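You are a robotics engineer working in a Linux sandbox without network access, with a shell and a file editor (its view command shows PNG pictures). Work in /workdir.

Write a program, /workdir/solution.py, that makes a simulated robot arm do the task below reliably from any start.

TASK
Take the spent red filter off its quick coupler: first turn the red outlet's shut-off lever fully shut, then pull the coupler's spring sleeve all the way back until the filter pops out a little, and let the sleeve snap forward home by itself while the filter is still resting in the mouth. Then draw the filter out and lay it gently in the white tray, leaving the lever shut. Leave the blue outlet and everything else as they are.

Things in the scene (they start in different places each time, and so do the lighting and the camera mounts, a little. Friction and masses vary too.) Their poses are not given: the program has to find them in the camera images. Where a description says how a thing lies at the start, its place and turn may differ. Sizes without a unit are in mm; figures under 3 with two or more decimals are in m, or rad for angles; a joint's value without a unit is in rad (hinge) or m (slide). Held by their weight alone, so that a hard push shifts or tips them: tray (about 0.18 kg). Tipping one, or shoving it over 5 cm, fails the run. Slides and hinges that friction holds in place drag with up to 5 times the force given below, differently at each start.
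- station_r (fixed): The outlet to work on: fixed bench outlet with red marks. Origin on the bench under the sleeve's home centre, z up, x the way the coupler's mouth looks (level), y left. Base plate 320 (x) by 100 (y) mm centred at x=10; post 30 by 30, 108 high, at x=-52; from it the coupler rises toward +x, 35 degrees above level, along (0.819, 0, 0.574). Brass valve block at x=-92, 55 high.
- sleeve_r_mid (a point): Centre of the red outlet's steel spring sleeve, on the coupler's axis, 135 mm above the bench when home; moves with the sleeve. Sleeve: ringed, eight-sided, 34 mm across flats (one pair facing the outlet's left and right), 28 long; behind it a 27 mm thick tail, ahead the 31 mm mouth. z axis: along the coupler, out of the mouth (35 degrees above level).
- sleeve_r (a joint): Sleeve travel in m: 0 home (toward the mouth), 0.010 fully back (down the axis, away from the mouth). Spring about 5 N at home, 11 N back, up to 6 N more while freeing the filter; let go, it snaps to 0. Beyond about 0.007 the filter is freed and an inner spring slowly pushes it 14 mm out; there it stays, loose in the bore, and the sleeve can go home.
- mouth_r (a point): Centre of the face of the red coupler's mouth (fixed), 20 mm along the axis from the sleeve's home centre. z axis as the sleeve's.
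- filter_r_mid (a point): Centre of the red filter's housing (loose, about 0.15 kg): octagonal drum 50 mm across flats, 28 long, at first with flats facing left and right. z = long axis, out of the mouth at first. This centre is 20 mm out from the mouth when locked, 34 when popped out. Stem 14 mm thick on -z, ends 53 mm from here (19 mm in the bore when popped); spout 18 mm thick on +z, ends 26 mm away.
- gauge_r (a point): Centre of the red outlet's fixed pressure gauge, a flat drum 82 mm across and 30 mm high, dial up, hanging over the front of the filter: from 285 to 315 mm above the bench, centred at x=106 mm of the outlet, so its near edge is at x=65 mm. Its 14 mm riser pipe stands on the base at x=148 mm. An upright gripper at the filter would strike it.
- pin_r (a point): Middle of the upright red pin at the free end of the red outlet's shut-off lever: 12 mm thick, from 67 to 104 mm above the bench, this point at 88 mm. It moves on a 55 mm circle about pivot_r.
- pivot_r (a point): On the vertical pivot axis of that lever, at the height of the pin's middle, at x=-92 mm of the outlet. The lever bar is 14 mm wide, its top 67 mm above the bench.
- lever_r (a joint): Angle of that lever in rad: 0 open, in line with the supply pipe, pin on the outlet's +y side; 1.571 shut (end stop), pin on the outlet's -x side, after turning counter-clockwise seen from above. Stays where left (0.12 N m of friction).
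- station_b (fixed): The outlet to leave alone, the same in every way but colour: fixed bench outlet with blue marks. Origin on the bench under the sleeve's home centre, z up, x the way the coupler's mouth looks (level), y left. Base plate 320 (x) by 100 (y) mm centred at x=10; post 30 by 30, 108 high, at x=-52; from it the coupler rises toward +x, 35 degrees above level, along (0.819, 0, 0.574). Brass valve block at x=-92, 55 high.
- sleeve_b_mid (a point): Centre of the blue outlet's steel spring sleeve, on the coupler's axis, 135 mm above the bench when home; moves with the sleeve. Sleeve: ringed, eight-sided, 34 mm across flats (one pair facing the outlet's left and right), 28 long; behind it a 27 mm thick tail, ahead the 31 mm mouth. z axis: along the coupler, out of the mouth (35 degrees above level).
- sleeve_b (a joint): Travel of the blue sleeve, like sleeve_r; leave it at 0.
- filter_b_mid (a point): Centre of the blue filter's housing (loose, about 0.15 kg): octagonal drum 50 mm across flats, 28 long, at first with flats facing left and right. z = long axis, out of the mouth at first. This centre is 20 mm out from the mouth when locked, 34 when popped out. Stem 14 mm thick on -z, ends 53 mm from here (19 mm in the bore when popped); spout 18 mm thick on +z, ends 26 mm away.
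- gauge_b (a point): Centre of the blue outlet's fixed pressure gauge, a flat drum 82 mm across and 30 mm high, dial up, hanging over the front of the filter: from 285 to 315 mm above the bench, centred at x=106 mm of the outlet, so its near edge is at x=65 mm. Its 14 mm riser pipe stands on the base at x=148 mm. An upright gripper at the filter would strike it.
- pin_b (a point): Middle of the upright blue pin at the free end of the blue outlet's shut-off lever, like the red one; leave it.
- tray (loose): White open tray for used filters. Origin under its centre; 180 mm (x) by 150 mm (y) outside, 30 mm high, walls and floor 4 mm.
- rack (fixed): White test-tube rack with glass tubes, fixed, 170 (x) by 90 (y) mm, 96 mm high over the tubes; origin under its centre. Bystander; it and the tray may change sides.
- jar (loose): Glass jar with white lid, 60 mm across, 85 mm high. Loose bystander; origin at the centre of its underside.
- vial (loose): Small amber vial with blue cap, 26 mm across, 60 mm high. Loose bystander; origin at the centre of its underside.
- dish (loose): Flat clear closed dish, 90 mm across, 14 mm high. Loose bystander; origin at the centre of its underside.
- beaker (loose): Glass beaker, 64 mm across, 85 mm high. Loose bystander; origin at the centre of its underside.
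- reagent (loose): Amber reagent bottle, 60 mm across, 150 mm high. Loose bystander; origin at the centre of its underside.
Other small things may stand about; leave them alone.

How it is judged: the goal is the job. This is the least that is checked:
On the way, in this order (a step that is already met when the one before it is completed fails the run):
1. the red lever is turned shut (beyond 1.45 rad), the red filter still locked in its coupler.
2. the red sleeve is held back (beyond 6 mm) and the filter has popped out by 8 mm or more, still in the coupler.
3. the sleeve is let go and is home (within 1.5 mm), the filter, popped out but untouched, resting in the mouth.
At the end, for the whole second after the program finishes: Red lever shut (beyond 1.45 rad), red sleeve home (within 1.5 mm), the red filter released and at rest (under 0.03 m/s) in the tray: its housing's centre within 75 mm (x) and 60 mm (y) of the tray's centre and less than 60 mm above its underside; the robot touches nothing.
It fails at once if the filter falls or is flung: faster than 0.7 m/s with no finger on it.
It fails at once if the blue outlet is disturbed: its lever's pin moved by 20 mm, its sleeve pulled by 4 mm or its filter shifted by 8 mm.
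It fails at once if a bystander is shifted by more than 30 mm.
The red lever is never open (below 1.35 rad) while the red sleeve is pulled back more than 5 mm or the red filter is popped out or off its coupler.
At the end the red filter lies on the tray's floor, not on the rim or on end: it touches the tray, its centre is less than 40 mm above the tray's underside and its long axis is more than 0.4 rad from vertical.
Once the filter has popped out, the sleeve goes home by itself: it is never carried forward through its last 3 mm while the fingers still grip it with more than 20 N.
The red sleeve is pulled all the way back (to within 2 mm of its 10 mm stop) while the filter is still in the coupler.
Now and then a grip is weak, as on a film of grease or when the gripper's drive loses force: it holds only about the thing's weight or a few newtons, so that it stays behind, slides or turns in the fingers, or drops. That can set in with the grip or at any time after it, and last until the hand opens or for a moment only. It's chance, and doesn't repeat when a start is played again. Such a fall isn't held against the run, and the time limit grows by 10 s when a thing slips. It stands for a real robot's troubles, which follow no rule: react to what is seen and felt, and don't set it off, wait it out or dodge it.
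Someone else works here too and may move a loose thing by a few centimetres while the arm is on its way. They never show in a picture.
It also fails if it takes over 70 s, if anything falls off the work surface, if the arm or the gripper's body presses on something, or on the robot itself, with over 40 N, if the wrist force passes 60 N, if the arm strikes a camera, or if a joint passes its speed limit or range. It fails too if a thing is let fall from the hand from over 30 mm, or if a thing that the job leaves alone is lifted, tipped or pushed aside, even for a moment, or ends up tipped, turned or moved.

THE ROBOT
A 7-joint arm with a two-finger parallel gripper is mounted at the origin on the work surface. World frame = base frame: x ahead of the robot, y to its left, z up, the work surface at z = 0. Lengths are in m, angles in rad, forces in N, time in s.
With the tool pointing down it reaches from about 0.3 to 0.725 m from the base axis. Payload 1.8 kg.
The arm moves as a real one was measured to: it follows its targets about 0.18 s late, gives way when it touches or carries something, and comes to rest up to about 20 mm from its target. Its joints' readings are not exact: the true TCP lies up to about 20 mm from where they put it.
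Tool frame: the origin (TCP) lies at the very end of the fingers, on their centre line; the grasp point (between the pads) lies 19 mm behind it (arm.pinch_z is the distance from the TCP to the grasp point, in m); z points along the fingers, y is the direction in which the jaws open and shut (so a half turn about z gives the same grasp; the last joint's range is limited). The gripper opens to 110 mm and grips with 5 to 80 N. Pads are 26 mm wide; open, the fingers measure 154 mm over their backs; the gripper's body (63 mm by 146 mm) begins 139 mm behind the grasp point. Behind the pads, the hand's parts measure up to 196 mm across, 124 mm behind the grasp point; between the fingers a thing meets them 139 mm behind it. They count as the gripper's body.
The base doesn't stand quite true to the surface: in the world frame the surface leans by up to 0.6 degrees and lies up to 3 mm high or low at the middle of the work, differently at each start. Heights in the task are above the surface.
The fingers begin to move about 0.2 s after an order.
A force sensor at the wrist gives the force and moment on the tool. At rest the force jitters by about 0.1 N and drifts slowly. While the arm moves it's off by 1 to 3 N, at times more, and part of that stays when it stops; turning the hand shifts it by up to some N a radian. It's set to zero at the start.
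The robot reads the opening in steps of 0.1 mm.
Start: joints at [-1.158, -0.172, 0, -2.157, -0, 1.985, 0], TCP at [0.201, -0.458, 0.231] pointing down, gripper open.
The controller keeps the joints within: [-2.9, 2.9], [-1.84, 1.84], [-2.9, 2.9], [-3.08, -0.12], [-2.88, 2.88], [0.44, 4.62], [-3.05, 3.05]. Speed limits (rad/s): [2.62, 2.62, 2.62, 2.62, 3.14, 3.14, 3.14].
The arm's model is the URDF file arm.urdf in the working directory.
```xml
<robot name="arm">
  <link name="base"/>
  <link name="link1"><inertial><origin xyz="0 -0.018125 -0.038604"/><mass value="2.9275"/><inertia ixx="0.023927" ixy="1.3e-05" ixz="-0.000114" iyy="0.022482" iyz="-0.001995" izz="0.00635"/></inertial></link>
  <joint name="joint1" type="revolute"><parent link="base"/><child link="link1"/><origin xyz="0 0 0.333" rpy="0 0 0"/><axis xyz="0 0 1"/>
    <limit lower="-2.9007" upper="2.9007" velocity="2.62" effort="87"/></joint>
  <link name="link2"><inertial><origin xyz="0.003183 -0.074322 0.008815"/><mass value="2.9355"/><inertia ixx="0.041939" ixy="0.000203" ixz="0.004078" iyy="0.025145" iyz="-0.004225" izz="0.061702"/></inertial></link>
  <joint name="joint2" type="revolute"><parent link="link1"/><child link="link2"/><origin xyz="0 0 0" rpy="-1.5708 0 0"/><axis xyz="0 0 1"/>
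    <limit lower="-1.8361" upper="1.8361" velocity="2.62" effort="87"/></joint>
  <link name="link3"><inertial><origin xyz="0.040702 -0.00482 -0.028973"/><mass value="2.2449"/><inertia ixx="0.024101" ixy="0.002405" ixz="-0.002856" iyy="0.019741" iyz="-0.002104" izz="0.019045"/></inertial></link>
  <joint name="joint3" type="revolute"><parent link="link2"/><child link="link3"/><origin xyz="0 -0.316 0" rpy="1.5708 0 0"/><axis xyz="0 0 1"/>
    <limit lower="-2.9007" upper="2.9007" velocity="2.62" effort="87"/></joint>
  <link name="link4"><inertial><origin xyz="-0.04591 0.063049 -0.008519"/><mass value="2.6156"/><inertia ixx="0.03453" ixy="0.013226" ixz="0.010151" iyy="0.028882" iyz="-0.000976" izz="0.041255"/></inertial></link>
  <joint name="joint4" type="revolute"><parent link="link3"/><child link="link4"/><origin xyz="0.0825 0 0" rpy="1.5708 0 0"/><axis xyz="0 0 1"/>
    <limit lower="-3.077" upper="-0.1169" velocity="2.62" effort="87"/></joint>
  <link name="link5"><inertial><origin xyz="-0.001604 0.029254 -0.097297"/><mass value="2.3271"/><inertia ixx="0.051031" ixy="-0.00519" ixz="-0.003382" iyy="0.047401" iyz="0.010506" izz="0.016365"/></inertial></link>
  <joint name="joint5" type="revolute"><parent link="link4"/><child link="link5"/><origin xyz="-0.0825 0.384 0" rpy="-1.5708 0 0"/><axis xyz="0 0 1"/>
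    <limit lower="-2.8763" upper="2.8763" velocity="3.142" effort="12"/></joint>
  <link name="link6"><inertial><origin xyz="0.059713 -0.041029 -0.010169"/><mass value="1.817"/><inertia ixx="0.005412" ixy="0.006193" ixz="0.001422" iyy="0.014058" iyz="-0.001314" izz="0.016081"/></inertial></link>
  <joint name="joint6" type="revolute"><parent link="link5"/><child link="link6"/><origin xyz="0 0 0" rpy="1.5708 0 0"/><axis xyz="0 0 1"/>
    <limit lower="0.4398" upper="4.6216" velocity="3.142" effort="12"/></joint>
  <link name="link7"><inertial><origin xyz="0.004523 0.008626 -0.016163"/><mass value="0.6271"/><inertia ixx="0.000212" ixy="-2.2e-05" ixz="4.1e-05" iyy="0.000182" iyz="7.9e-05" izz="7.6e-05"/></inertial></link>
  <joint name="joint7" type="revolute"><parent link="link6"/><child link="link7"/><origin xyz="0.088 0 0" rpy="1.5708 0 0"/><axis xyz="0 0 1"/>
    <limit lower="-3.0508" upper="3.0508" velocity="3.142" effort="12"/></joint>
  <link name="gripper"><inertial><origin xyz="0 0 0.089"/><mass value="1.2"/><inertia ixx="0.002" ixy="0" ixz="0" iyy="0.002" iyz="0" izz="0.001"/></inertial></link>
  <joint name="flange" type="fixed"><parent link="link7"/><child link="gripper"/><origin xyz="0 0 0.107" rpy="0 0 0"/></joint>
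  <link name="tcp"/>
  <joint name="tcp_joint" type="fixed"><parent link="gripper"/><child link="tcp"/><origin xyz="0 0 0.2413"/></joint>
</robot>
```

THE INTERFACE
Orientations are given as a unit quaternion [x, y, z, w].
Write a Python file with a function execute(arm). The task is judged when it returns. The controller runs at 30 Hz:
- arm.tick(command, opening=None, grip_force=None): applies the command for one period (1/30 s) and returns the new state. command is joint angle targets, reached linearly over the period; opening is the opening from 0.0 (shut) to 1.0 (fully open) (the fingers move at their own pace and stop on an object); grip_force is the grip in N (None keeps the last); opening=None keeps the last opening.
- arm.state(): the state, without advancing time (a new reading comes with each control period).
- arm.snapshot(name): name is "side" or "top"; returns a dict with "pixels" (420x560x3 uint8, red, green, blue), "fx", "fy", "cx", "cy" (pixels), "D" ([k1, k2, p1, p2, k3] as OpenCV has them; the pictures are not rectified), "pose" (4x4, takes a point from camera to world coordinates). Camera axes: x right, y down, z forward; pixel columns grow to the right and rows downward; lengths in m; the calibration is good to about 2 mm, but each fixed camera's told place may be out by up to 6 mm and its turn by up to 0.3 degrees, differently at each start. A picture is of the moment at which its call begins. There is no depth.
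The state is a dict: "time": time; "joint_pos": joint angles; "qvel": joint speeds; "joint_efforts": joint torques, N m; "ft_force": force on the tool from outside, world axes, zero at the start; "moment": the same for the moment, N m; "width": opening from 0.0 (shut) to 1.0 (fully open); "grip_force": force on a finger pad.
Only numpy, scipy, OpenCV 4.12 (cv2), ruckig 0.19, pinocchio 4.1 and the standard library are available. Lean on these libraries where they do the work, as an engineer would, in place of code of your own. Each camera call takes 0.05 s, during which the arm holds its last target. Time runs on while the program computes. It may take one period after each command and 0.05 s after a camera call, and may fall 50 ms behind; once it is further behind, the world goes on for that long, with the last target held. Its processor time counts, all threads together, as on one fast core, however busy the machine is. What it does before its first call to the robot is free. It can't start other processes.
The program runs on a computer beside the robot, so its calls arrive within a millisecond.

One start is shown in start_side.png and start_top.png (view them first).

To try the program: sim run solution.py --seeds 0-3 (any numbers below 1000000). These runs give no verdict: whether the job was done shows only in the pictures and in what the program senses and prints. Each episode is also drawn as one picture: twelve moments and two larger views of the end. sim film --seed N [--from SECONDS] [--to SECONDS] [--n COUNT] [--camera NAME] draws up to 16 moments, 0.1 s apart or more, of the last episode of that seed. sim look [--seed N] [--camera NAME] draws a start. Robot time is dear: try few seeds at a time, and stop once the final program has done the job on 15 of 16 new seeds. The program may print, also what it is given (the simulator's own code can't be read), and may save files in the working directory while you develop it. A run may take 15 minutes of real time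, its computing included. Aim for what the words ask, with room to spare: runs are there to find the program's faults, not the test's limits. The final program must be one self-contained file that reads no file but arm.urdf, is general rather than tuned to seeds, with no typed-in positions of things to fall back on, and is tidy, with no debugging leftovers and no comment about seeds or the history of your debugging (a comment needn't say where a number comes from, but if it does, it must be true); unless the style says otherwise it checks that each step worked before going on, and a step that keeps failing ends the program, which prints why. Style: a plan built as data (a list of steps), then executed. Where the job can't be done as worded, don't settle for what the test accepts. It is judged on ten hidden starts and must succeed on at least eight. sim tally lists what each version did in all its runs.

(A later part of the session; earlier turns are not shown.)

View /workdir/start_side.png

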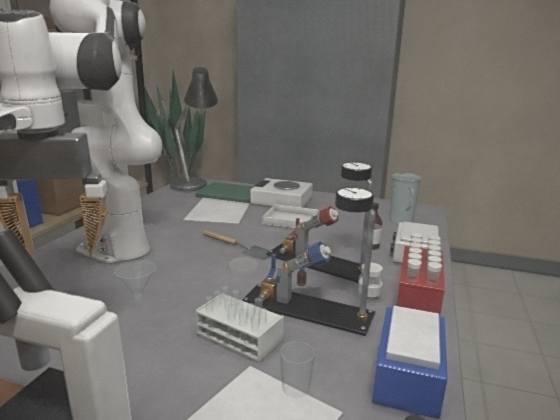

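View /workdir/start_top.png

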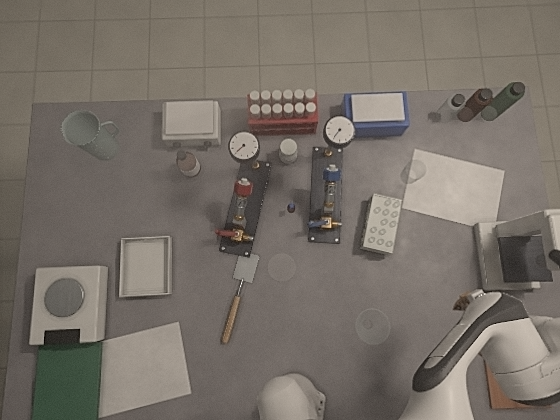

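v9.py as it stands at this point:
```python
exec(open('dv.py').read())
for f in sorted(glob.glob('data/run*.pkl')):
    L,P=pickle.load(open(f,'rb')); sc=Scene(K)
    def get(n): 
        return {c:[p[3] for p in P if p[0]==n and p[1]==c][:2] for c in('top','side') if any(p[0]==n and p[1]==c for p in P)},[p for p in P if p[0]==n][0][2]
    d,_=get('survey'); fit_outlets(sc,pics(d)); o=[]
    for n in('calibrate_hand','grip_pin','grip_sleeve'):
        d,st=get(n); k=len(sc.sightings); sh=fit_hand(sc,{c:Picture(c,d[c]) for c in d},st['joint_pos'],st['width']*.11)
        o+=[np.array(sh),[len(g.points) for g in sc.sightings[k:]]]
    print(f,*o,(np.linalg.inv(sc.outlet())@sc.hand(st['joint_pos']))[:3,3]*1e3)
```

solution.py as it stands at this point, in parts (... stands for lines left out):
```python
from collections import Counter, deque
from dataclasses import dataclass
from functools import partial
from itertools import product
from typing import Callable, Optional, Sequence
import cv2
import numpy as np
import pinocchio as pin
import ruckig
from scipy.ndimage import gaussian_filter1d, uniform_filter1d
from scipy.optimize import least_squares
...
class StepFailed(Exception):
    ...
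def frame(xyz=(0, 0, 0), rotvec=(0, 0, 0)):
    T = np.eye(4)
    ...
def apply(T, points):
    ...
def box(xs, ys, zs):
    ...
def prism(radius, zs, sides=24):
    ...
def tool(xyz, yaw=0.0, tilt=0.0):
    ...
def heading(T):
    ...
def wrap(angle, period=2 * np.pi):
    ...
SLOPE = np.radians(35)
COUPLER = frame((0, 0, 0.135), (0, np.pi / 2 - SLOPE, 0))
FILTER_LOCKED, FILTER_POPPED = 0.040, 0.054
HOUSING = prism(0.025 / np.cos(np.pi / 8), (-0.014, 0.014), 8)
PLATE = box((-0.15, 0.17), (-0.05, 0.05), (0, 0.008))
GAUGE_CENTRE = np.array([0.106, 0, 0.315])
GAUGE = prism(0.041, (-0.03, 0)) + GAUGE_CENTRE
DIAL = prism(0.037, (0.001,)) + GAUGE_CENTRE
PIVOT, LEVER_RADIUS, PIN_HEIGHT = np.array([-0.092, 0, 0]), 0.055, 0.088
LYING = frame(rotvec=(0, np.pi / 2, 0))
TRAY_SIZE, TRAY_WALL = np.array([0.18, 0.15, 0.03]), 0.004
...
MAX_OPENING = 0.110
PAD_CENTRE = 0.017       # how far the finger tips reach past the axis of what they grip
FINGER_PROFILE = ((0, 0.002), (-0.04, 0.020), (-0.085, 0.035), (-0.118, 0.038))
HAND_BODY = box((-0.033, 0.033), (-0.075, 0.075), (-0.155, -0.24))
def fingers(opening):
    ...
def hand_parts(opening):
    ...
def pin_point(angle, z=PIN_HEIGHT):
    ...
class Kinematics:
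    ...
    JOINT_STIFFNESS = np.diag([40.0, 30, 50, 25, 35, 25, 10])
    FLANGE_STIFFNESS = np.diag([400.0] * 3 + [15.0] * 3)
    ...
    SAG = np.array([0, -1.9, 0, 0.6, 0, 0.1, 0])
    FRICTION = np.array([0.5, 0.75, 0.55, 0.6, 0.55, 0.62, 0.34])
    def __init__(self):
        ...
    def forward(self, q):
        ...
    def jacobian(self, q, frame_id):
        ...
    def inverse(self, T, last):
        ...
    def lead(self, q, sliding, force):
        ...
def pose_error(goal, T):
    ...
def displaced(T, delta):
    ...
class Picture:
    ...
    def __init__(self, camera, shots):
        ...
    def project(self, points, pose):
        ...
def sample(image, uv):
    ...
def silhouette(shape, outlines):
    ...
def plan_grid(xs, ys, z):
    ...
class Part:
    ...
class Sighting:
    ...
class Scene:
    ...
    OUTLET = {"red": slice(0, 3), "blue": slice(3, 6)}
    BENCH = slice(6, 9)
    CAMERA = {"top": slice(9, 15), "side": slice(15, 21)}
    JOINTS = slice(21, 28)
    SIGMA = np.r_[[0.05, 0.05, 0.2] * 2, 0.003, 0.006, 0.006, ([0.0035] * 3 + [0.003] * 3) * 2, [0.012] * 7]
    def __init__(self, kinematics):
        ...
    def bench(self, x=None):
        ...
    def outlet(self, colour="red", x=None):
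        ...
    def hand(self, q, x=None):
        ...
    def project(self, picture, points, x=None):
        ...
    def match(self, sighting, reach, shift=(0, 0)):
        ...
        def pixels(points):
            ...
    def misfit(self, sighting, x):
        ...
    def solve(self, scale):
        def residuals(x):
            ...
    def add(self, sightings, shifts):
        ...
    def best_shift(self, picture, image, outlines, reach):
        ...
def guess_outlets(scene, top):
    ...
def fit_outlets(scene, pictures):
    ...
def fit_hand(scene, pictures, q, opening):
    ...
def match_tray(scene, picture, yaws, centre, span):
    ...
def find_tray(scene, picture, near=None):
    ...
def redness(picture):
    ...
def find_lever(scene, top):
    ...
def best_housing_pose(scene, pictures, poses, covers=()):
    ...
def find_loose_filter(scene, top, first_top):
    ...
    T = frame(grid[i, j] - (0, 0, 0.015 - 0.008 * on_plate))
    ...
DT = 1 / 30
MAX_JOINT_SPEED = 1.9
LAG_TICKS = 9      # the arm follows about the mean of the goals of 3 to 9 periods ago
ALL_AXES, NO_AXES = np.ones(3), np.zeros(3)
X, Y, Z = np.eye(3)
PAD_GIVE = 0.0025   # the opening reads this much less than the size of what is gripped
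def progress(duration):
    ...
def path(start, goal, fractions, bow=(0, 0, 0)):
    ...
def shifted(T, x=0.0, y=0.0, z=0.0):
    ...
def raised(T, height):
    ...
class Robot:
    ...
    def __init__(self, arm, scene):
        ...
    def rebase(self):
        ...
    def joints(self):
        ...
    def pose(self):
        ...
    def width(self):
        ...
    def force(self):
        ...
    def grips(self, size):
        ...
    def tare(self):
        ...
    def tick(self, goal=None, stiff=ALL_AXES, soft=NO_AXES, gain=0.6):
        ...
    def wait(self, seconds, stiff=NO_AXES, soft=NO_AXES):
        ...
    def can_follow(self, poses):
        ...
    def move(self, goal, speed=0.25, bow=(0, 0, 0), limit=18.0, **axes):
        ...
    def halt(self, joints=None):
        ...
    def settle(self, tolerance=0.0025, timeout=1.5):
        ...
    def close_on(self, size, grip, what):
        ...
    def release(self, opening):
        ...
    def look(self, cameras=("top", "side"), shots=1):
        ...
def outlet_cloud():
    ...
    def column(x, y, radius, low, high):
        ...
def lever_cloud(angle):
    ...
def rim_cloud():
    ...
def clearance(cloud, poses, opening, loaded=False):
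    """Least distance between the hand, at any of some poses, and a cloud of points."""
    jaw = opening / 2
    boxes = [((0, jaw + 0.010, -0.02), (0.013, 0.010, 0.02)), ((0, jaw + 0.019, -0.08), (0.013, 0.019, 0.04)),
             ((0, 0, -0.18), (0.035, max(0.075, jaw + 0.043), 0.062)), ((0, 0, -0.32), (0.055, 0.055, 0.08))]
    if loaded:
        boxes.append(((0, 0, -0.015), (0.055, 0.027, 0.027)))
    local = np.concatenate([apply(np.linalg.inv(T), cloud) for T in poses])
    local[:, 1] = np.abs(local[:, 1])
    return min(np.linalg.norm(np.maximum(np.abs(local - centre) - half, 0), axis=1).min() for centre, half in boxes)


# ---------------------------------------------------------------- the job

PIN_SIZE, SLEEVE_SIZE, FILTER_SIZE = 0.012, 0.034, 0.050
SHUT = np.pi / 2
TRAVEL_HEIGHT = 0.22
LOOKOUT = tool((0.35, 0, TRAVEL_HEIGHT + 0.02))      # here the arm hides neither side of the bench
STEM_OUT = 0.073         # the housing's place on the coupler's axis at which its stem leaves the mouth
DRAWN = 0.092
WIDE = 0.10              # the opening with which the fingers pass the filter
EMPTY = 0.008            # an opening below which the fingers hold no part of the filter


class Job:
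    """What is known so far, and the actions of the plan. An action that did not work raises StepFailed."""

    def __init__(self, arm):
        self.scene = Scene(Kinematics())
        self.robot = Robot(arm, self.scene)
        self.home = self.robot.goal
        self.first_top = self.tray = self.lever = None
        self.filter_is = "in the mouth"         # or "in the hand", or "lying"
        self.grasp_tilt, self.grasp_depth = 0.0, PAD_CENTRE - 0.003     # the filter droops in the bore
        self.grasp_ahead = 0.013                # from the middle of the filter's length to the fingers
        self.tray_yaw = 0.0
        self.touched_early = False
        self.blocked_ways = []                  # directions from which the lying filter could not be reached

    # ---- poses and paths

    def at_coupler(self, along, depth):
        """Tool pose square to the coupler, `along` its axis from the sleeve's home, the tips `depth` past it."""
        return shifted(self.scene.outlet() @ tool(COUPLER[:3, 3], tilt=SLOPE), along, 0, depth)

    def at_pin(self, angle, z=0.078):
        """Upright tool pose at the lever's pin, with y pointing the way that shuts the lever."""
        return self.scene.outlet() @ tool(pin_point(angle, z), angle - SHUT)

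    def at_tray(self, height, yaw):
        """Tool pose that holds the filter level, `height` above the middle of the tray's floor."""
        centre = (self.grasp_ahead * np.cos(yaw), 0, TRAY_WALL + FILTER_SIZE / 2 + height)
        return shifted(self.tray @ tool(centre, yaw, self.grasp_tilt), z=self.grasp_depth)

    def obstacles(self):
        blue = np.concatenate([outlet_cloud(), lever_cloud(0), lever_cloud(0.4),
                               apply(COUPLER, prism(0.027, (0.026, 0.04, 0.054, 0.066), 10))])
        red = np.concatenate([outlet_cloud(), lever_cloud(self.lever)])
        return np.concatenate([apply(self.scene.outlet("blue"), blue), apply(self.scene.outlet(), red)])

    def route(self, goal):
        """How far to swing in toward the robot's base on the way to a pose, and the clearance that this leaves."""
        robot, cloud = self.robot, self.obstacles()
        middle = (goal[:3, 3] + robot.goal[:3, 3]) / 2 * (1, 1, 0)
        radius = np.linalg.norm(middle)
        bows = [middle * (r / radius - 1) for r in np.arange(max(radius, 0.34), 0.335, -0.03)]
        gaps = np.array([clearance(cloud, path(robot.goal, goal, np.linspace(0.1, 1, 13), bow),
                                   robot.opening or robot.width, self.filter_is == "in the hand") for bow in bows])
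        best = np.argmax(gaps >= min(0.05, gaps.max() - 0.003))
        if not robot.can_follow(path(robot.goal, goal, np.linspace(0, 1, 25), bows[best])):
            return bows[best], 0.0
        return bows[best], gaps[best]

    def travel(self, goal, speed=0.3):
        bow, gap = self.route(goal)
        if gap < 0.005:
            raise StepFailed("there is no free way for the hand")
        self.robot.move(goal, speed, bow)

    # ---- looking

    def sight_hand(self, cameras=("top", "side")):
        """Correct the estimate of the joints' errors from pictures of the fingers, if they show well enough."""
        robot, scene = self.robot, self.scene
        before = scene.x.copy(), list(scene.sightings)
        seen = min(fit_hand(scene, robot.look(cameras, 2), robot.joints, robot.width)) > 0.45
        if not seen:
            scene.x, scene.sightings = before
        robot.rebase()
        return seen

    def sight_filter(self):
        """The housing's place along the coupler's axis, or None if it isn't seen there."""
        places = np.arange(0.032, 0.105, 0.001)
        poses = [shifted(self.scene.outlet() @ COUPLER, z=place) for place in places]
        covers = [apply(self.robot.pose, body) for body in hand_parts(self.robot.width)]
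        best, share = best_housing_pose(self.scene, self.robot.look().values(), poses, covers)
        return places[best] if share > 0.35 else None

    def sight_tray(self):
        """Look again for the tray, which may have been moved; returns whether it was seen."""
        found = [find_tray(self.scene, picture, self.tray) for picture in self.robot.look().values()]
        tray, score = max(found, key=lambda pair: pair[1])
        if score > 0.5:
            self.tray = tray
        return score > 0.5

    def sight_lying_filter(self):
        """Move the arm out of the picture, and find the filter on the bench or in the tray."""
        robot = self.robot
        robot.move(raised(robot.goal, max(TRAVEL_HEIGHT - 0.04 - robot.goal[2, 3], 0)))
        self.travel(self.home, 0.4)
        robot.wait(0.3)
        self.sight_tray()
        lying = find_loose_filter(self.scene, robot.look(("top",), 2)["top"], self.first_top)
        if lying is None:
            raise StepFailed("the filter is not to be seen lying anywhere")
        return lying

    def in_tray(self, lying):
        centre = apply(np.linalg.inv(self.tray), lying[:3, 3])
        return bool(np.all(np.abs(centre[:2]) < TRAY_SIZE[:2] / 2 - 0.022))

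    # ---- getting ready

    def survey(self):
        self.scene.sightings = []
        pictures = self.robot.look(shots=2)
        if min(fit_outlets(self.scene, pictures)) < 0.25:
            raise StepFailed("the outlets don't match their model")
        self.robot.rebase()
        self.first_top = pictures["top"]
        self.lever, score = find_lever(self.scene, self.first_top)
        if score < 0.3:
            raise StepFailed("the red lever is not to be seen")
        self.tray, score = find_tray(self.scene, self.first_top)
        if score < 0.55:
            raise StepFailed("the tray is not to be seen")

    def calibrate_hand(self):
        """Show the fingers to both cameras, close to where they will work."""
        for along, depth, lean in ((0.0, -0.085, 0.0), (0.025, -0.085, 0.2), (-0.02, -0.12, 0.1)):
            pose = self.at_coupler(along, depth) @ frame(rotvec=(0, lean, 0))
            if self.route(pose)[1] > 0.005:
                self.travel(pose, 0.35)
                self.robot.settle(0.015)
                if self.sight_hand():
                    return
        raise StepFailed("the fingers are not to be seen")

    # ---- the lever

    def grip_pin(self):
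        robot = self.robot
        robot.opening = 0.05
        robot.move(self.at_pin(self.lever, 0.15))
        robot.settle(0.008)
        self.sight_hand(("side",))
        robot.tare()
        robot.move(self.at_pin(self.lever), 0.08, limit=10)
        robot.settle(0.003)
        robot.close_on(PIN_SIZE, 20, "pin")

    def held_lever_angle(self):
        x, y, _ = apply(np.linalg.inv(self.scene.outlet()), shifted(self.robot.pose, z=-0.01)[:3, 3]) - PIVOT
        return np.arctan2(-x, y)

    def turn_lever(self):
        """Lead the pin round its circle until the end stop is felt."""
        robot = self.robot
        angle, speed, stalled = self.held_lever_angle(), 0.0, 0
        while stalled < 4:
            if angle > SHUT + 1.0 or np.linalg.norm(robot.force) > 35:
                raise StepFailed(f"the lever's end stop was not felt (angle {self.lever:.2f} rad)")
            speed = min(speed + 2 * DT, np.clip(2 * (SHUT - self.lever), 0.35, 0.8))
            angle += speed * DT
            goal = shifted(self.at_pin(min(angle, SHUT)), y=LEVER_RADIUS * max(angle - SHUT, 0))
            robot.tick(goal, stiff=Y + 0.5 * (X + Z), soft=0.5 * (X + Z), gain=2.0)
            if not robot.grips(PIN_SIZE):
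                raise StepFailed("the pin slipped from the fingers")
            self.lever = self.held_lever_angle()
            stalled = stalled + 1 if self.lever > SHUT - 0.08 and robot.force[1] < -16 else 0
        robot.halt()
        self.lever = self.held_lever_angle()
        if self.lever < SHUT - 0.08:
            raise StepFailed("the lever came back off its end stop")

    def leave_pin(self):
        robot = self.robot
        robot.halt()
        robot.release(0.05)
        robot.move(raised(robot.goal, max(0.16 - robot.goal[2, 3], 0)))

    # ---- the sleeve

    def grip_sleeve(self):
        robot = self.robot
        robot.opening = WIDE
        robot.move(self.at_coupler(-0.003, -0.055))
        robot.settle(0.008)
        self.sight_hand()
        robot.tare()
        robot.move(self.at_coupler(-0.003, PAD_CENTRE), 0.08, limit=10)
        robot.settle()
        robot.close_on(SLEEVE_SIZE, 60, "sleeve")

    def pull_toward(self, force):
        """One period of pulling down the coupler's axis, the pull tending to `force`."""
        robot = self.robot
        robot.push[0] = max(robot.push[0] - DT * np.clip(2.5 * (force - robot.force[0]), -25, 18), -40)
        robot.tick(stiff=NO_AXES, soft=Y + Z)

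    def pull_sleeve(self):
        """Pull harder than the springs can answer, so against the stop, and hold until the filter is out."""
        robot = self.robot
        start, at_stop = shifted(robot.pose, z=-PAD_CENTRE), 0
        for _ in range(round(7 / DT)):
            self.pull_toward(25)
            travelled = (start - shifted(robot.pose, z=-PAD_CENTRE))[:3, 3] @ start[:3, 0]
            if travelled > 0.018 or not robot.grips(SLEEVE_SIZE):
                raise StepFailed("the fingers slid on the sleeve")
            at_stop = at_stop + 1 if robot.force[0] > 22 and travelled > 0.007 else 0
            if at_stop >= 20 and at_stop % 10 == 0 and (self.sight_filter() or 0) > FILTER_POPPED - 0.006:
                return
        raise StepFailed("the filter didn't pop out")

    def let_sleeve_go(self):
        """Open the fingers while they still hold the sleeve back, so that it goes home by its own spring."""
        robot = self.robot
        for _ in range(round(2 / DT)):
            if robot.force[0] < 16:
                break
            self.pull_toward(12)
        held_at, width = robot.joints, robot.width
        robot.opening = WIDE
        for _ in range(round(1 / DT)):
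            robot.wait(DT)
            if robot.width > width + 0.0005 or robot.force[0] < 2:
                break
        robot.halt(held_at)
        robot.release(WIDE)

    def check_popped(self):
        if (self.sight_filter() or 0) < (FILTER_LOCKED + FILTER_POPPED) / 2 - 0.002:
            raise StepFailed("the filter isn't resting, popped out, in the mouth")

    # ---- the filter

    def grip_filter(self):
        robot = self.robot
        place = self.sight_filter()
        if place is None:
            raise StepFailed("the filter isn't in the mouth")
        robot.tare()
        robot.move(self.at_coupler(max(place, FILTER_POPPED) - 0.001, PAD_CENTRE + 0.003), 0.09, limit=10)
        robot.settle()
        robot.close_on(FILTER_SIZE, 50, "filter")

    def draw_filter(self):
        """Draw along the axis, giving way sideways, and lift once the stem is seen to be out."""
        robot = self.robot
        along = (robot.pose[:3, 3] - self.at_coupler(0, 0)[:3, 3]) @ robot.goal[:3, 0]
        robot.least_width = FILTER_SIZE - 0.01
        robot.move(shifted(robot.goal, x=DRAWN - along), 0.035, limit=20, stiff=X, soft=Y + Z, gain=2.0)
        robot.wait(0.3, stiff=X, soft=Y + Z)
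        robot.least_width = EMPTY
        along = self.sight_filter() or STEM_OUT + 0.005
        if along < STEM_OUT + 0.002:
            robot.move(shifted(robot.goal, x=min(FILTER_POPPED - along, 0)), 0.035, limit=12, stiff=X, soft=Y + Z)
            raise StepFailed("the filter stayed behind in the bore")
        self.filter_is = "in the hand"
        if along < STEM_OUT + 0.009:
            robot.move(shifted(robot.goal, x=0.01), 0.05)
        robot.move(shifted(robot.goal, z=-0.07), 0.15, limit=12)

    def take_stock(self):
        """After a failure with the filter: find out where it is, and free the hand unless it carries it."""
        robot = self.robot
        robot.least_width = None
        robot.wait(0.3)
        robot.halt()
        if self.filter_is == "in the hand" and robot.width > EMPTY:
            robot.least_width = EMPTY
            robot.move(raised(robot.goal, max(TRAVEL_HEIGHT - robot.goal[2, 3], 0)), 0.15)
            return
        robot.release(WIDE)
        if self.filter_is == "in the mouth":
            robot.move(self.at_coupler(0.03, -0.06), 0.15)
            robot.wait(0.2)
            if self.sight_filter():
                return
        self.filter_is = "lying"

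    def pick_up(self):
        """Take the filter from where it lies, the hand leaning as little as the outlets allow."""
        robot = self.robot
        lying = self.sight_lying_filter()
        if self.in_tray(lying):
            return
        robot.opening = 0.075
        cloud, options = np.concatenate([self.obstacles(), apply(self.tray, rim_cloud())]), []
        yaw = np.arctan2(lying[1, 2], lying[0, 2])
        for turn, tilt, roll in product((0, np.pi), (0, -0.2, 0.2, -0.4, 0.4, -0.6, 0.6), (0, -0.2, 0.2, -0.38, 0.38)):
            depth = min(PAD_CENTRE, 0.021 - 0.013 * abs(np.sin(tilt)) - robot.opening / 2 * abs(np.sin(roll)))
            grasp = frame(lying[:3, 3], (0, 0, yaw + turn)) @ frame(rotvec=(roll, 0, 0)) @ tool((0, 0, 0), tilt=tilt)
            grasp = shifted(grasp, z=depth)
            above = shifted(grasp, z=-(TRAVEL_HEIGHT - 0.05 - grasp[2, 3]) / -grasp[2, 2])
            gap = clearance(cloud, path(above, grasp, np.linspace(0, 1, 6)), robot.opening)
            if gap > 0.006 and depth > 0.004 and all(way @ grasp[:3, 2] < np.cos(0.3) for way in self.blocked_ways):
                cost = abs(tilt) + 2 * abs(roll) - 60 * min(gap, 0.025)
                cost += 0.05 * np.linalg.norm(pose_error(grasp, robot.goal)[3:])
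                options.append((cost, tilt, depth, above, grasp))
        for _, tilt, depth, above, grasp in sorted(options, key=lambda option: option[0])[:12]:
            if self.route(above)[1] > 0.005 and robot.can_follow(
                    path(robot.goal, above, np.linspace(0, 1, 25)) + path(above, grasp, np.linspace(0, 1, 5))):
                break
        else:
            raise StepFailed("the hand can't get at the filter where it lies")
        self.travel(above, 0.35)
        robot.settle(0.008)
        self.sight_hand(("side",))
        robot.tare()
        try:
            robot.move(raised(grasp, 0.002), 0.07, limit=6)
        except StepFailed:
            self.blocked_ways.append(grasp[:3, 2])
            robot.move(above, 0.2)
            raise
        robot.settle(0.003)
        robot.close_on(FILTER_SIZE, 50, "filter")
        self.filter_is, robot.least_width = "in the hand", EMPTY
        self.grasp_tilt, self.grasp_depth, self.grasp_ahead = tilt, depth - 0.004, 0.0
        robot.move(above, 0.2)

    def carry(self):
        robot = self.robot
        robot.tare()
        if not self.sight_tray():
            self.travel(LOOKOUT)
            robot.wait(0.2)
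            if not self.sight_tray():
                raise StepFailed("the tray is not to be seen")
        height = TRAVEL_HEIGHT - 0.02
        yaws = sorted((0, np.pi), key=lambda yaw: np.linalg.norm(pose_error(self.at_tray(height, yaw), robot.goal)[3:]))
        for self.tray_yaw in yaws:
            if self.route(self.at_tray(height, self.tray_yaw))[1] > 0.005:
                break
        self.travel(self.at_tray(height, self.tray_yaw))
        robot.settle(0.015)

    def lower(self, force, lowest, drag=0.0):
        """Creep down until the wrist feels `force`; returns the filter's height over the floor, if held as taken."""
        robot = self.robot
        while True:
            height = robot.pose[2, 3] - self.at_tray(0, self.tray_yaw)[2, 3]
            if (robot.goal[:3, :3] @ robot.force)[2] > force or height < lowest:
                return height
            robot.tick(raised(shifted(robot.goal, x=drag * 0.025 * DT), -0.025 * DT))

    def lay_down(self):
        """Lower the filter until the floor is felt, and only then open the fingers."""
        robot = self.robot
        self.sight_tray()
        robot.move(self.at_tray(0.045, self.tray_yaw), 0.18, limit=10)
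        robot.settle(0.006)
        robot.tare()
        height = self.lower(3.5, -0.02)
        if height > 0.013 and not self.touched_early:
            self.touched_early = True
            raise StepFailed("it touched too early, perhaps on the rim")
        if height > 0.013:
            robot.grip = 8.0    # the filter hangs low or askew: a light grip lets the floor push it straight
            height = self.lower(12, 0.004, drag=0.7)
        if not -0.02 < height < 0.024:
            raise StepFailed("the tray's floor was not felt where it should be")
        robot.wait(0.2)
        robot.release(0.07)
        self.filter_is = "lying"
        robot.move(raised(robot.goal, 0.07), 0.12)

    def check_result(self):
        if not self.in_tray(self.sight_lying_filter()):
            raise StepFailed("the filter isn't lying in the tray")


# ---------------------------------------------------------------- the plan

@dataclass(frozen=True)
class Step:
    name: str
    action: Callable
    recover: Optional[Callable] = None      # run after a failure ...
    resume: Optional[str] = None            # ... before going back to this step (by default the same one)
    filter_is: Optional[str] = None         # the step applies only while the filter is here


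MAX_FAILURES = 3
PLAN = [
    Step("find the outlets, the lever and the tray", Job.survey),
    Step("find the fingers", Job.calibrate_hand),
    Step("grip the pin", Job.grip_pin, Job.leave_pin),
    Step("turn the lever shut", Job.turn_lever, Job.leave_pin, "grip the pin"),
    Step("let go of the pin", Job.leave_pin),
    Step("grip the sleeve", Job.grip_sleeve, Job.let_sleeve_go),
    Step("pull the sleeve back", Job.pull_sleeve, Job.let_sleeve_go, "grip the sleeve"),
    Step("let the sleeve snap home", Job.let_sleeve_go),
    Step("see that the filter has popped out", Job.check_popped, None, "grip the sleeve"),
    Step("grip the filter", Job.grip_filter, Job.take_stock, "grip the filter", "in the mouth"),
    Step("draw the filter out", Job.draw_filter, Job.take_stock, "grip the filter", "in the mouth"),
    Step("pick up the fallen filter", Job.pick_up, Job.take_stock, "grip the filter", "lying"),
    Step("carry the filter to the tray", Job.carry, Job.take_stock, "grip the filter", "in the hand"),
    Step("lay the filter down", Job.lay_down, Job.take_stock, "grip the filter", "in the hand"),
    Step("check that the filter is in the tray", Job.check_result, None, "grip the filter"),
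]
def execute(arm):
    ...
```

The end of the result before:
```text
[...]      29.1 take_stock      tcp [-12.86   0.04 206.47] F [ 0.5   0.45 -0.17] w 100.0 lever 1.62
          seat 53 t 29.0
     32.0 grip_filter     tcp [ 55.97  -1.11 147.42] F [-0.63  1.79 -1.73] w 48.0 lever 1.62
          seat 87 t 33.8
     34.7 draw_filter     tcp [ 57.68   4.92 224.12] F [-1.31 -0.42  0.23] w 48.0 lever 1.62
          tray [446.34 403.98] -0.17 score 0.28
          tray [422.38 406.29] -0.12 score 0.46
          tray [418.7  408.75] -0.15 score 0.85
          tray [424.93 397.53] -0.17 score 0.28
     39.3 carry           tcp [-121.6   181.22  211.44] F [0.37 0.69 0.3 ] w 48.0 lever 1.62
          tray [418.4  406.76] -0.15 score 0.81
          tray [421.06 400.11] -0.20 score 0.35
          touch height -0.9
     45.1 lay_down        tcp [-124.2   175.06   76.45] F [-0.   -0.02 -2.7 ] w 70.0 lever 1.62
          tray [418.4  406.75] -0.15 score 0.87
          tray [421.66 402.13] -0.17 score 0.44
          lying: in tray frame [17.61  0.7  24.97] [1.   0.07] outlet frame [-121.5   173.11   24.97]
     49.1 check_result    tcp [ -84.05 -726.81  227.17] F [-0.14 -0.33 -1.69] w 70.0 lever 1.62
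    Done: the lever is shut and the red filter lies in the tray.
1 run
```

```bash
cd /workdir; cat > v11.py <<'E'
exec(open('dv.py').read())
D=[]
for f in sorted(glob.glob('data/run*.pkl'),key=lambda f:int(f[8:-4])):
    L,P=pickle.load(open(f,'rb')); row=[]
    for n in('survey','pull_sleeve','let_sleeve_go','grip_filter','draw_filter'):
        d={c:[p for p in P if p[0]==n and p[1]==c] for c in('top','side')}
        if not d['top']: continue
        k=0 if n in('survey','grip_filter') else -1
        x=d['top'][k][4] if n!='survey' else [p for p in P if p[0]=='calibrate_hand'][0][4]
        row.append((n,x,d['top'][k][2],{c:d[c][k][3] for c in d}))
    D.append((f[8:-4],row))
pickle.dump(D,open('data/seats.pk','wb'))
ims=[]
for s,row in D:
    if s not in('4','10','16','17','18','19'): continue
    r=[]
    for n,x,st,sh in row:
        if n not in('let_sleeve_go','draw_filter'): continue
        sc=Scene(K); sc.x=x
        for c in sh:
            p=Picture(c,[sh[c]]); cen=tuple(np.round(sc.project(p,apply(sc.outlet()@COUPLER,(0,0,.06)))))
            a=cv2.getRectSubPix(sh[c]['pixels'],(51,51),cen)[...,::-1]; b=np.uint8(cv2.getRectSubPix(redness(p),(51,51),cen)*255)
            r+=[a,np.dstack([b]*3)]
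    ims.append(cv2.resize(np.hstack(r),None,fx=4.5,fy=4.5,interpolation=cv2.INTER_CUBIC))
cv2.imwrite('o.png',np.vstack(ims))
E
python3 v11.py
```

View /workdir/o.png

```text
Traceback (most recent call last):
  File "/workdir/v11.py", line 25, in <module>
    cv2.imwrite('o.png',np.vstack(ims))
                        ~~~~~~~~~^^^^^
ValueError: all the input array dimensions except for the concatenation axis must match exactly, but along dimension 1, the array at index 0 has size 918 and the array at index 1 has size 1836
```

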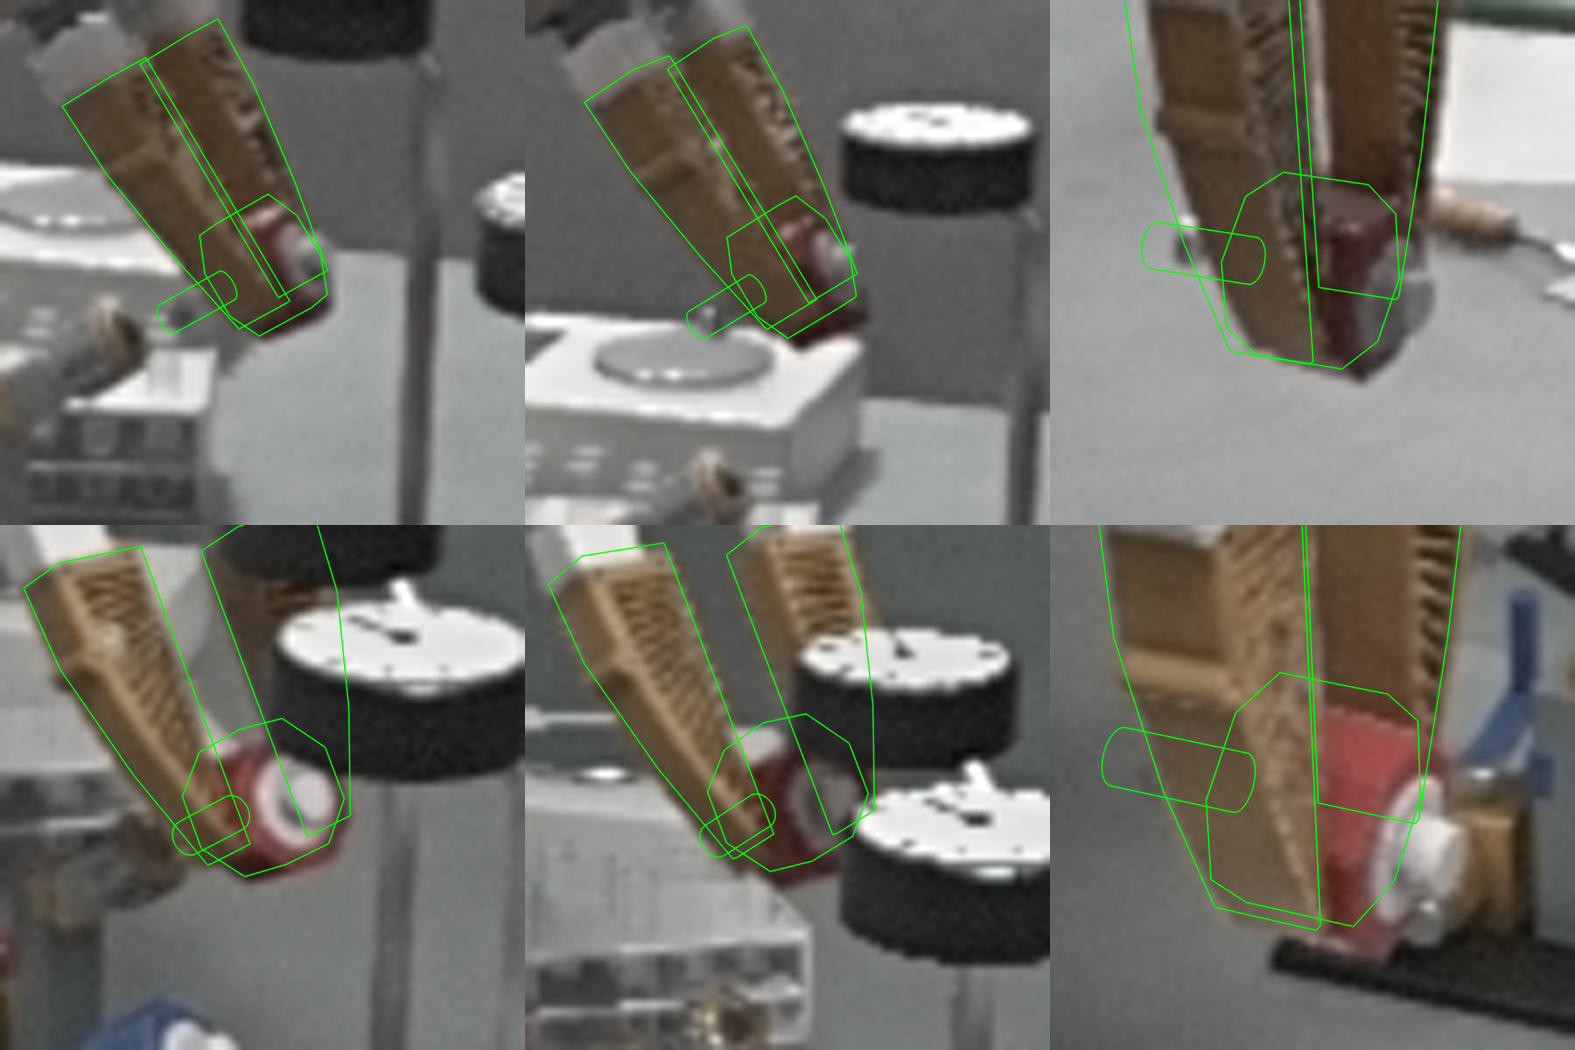

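```bash
cd /workdir; sed -i "s/('4','10',/('0','10',/" v11.py; python3 v11.py
```

View /workdir/o.png

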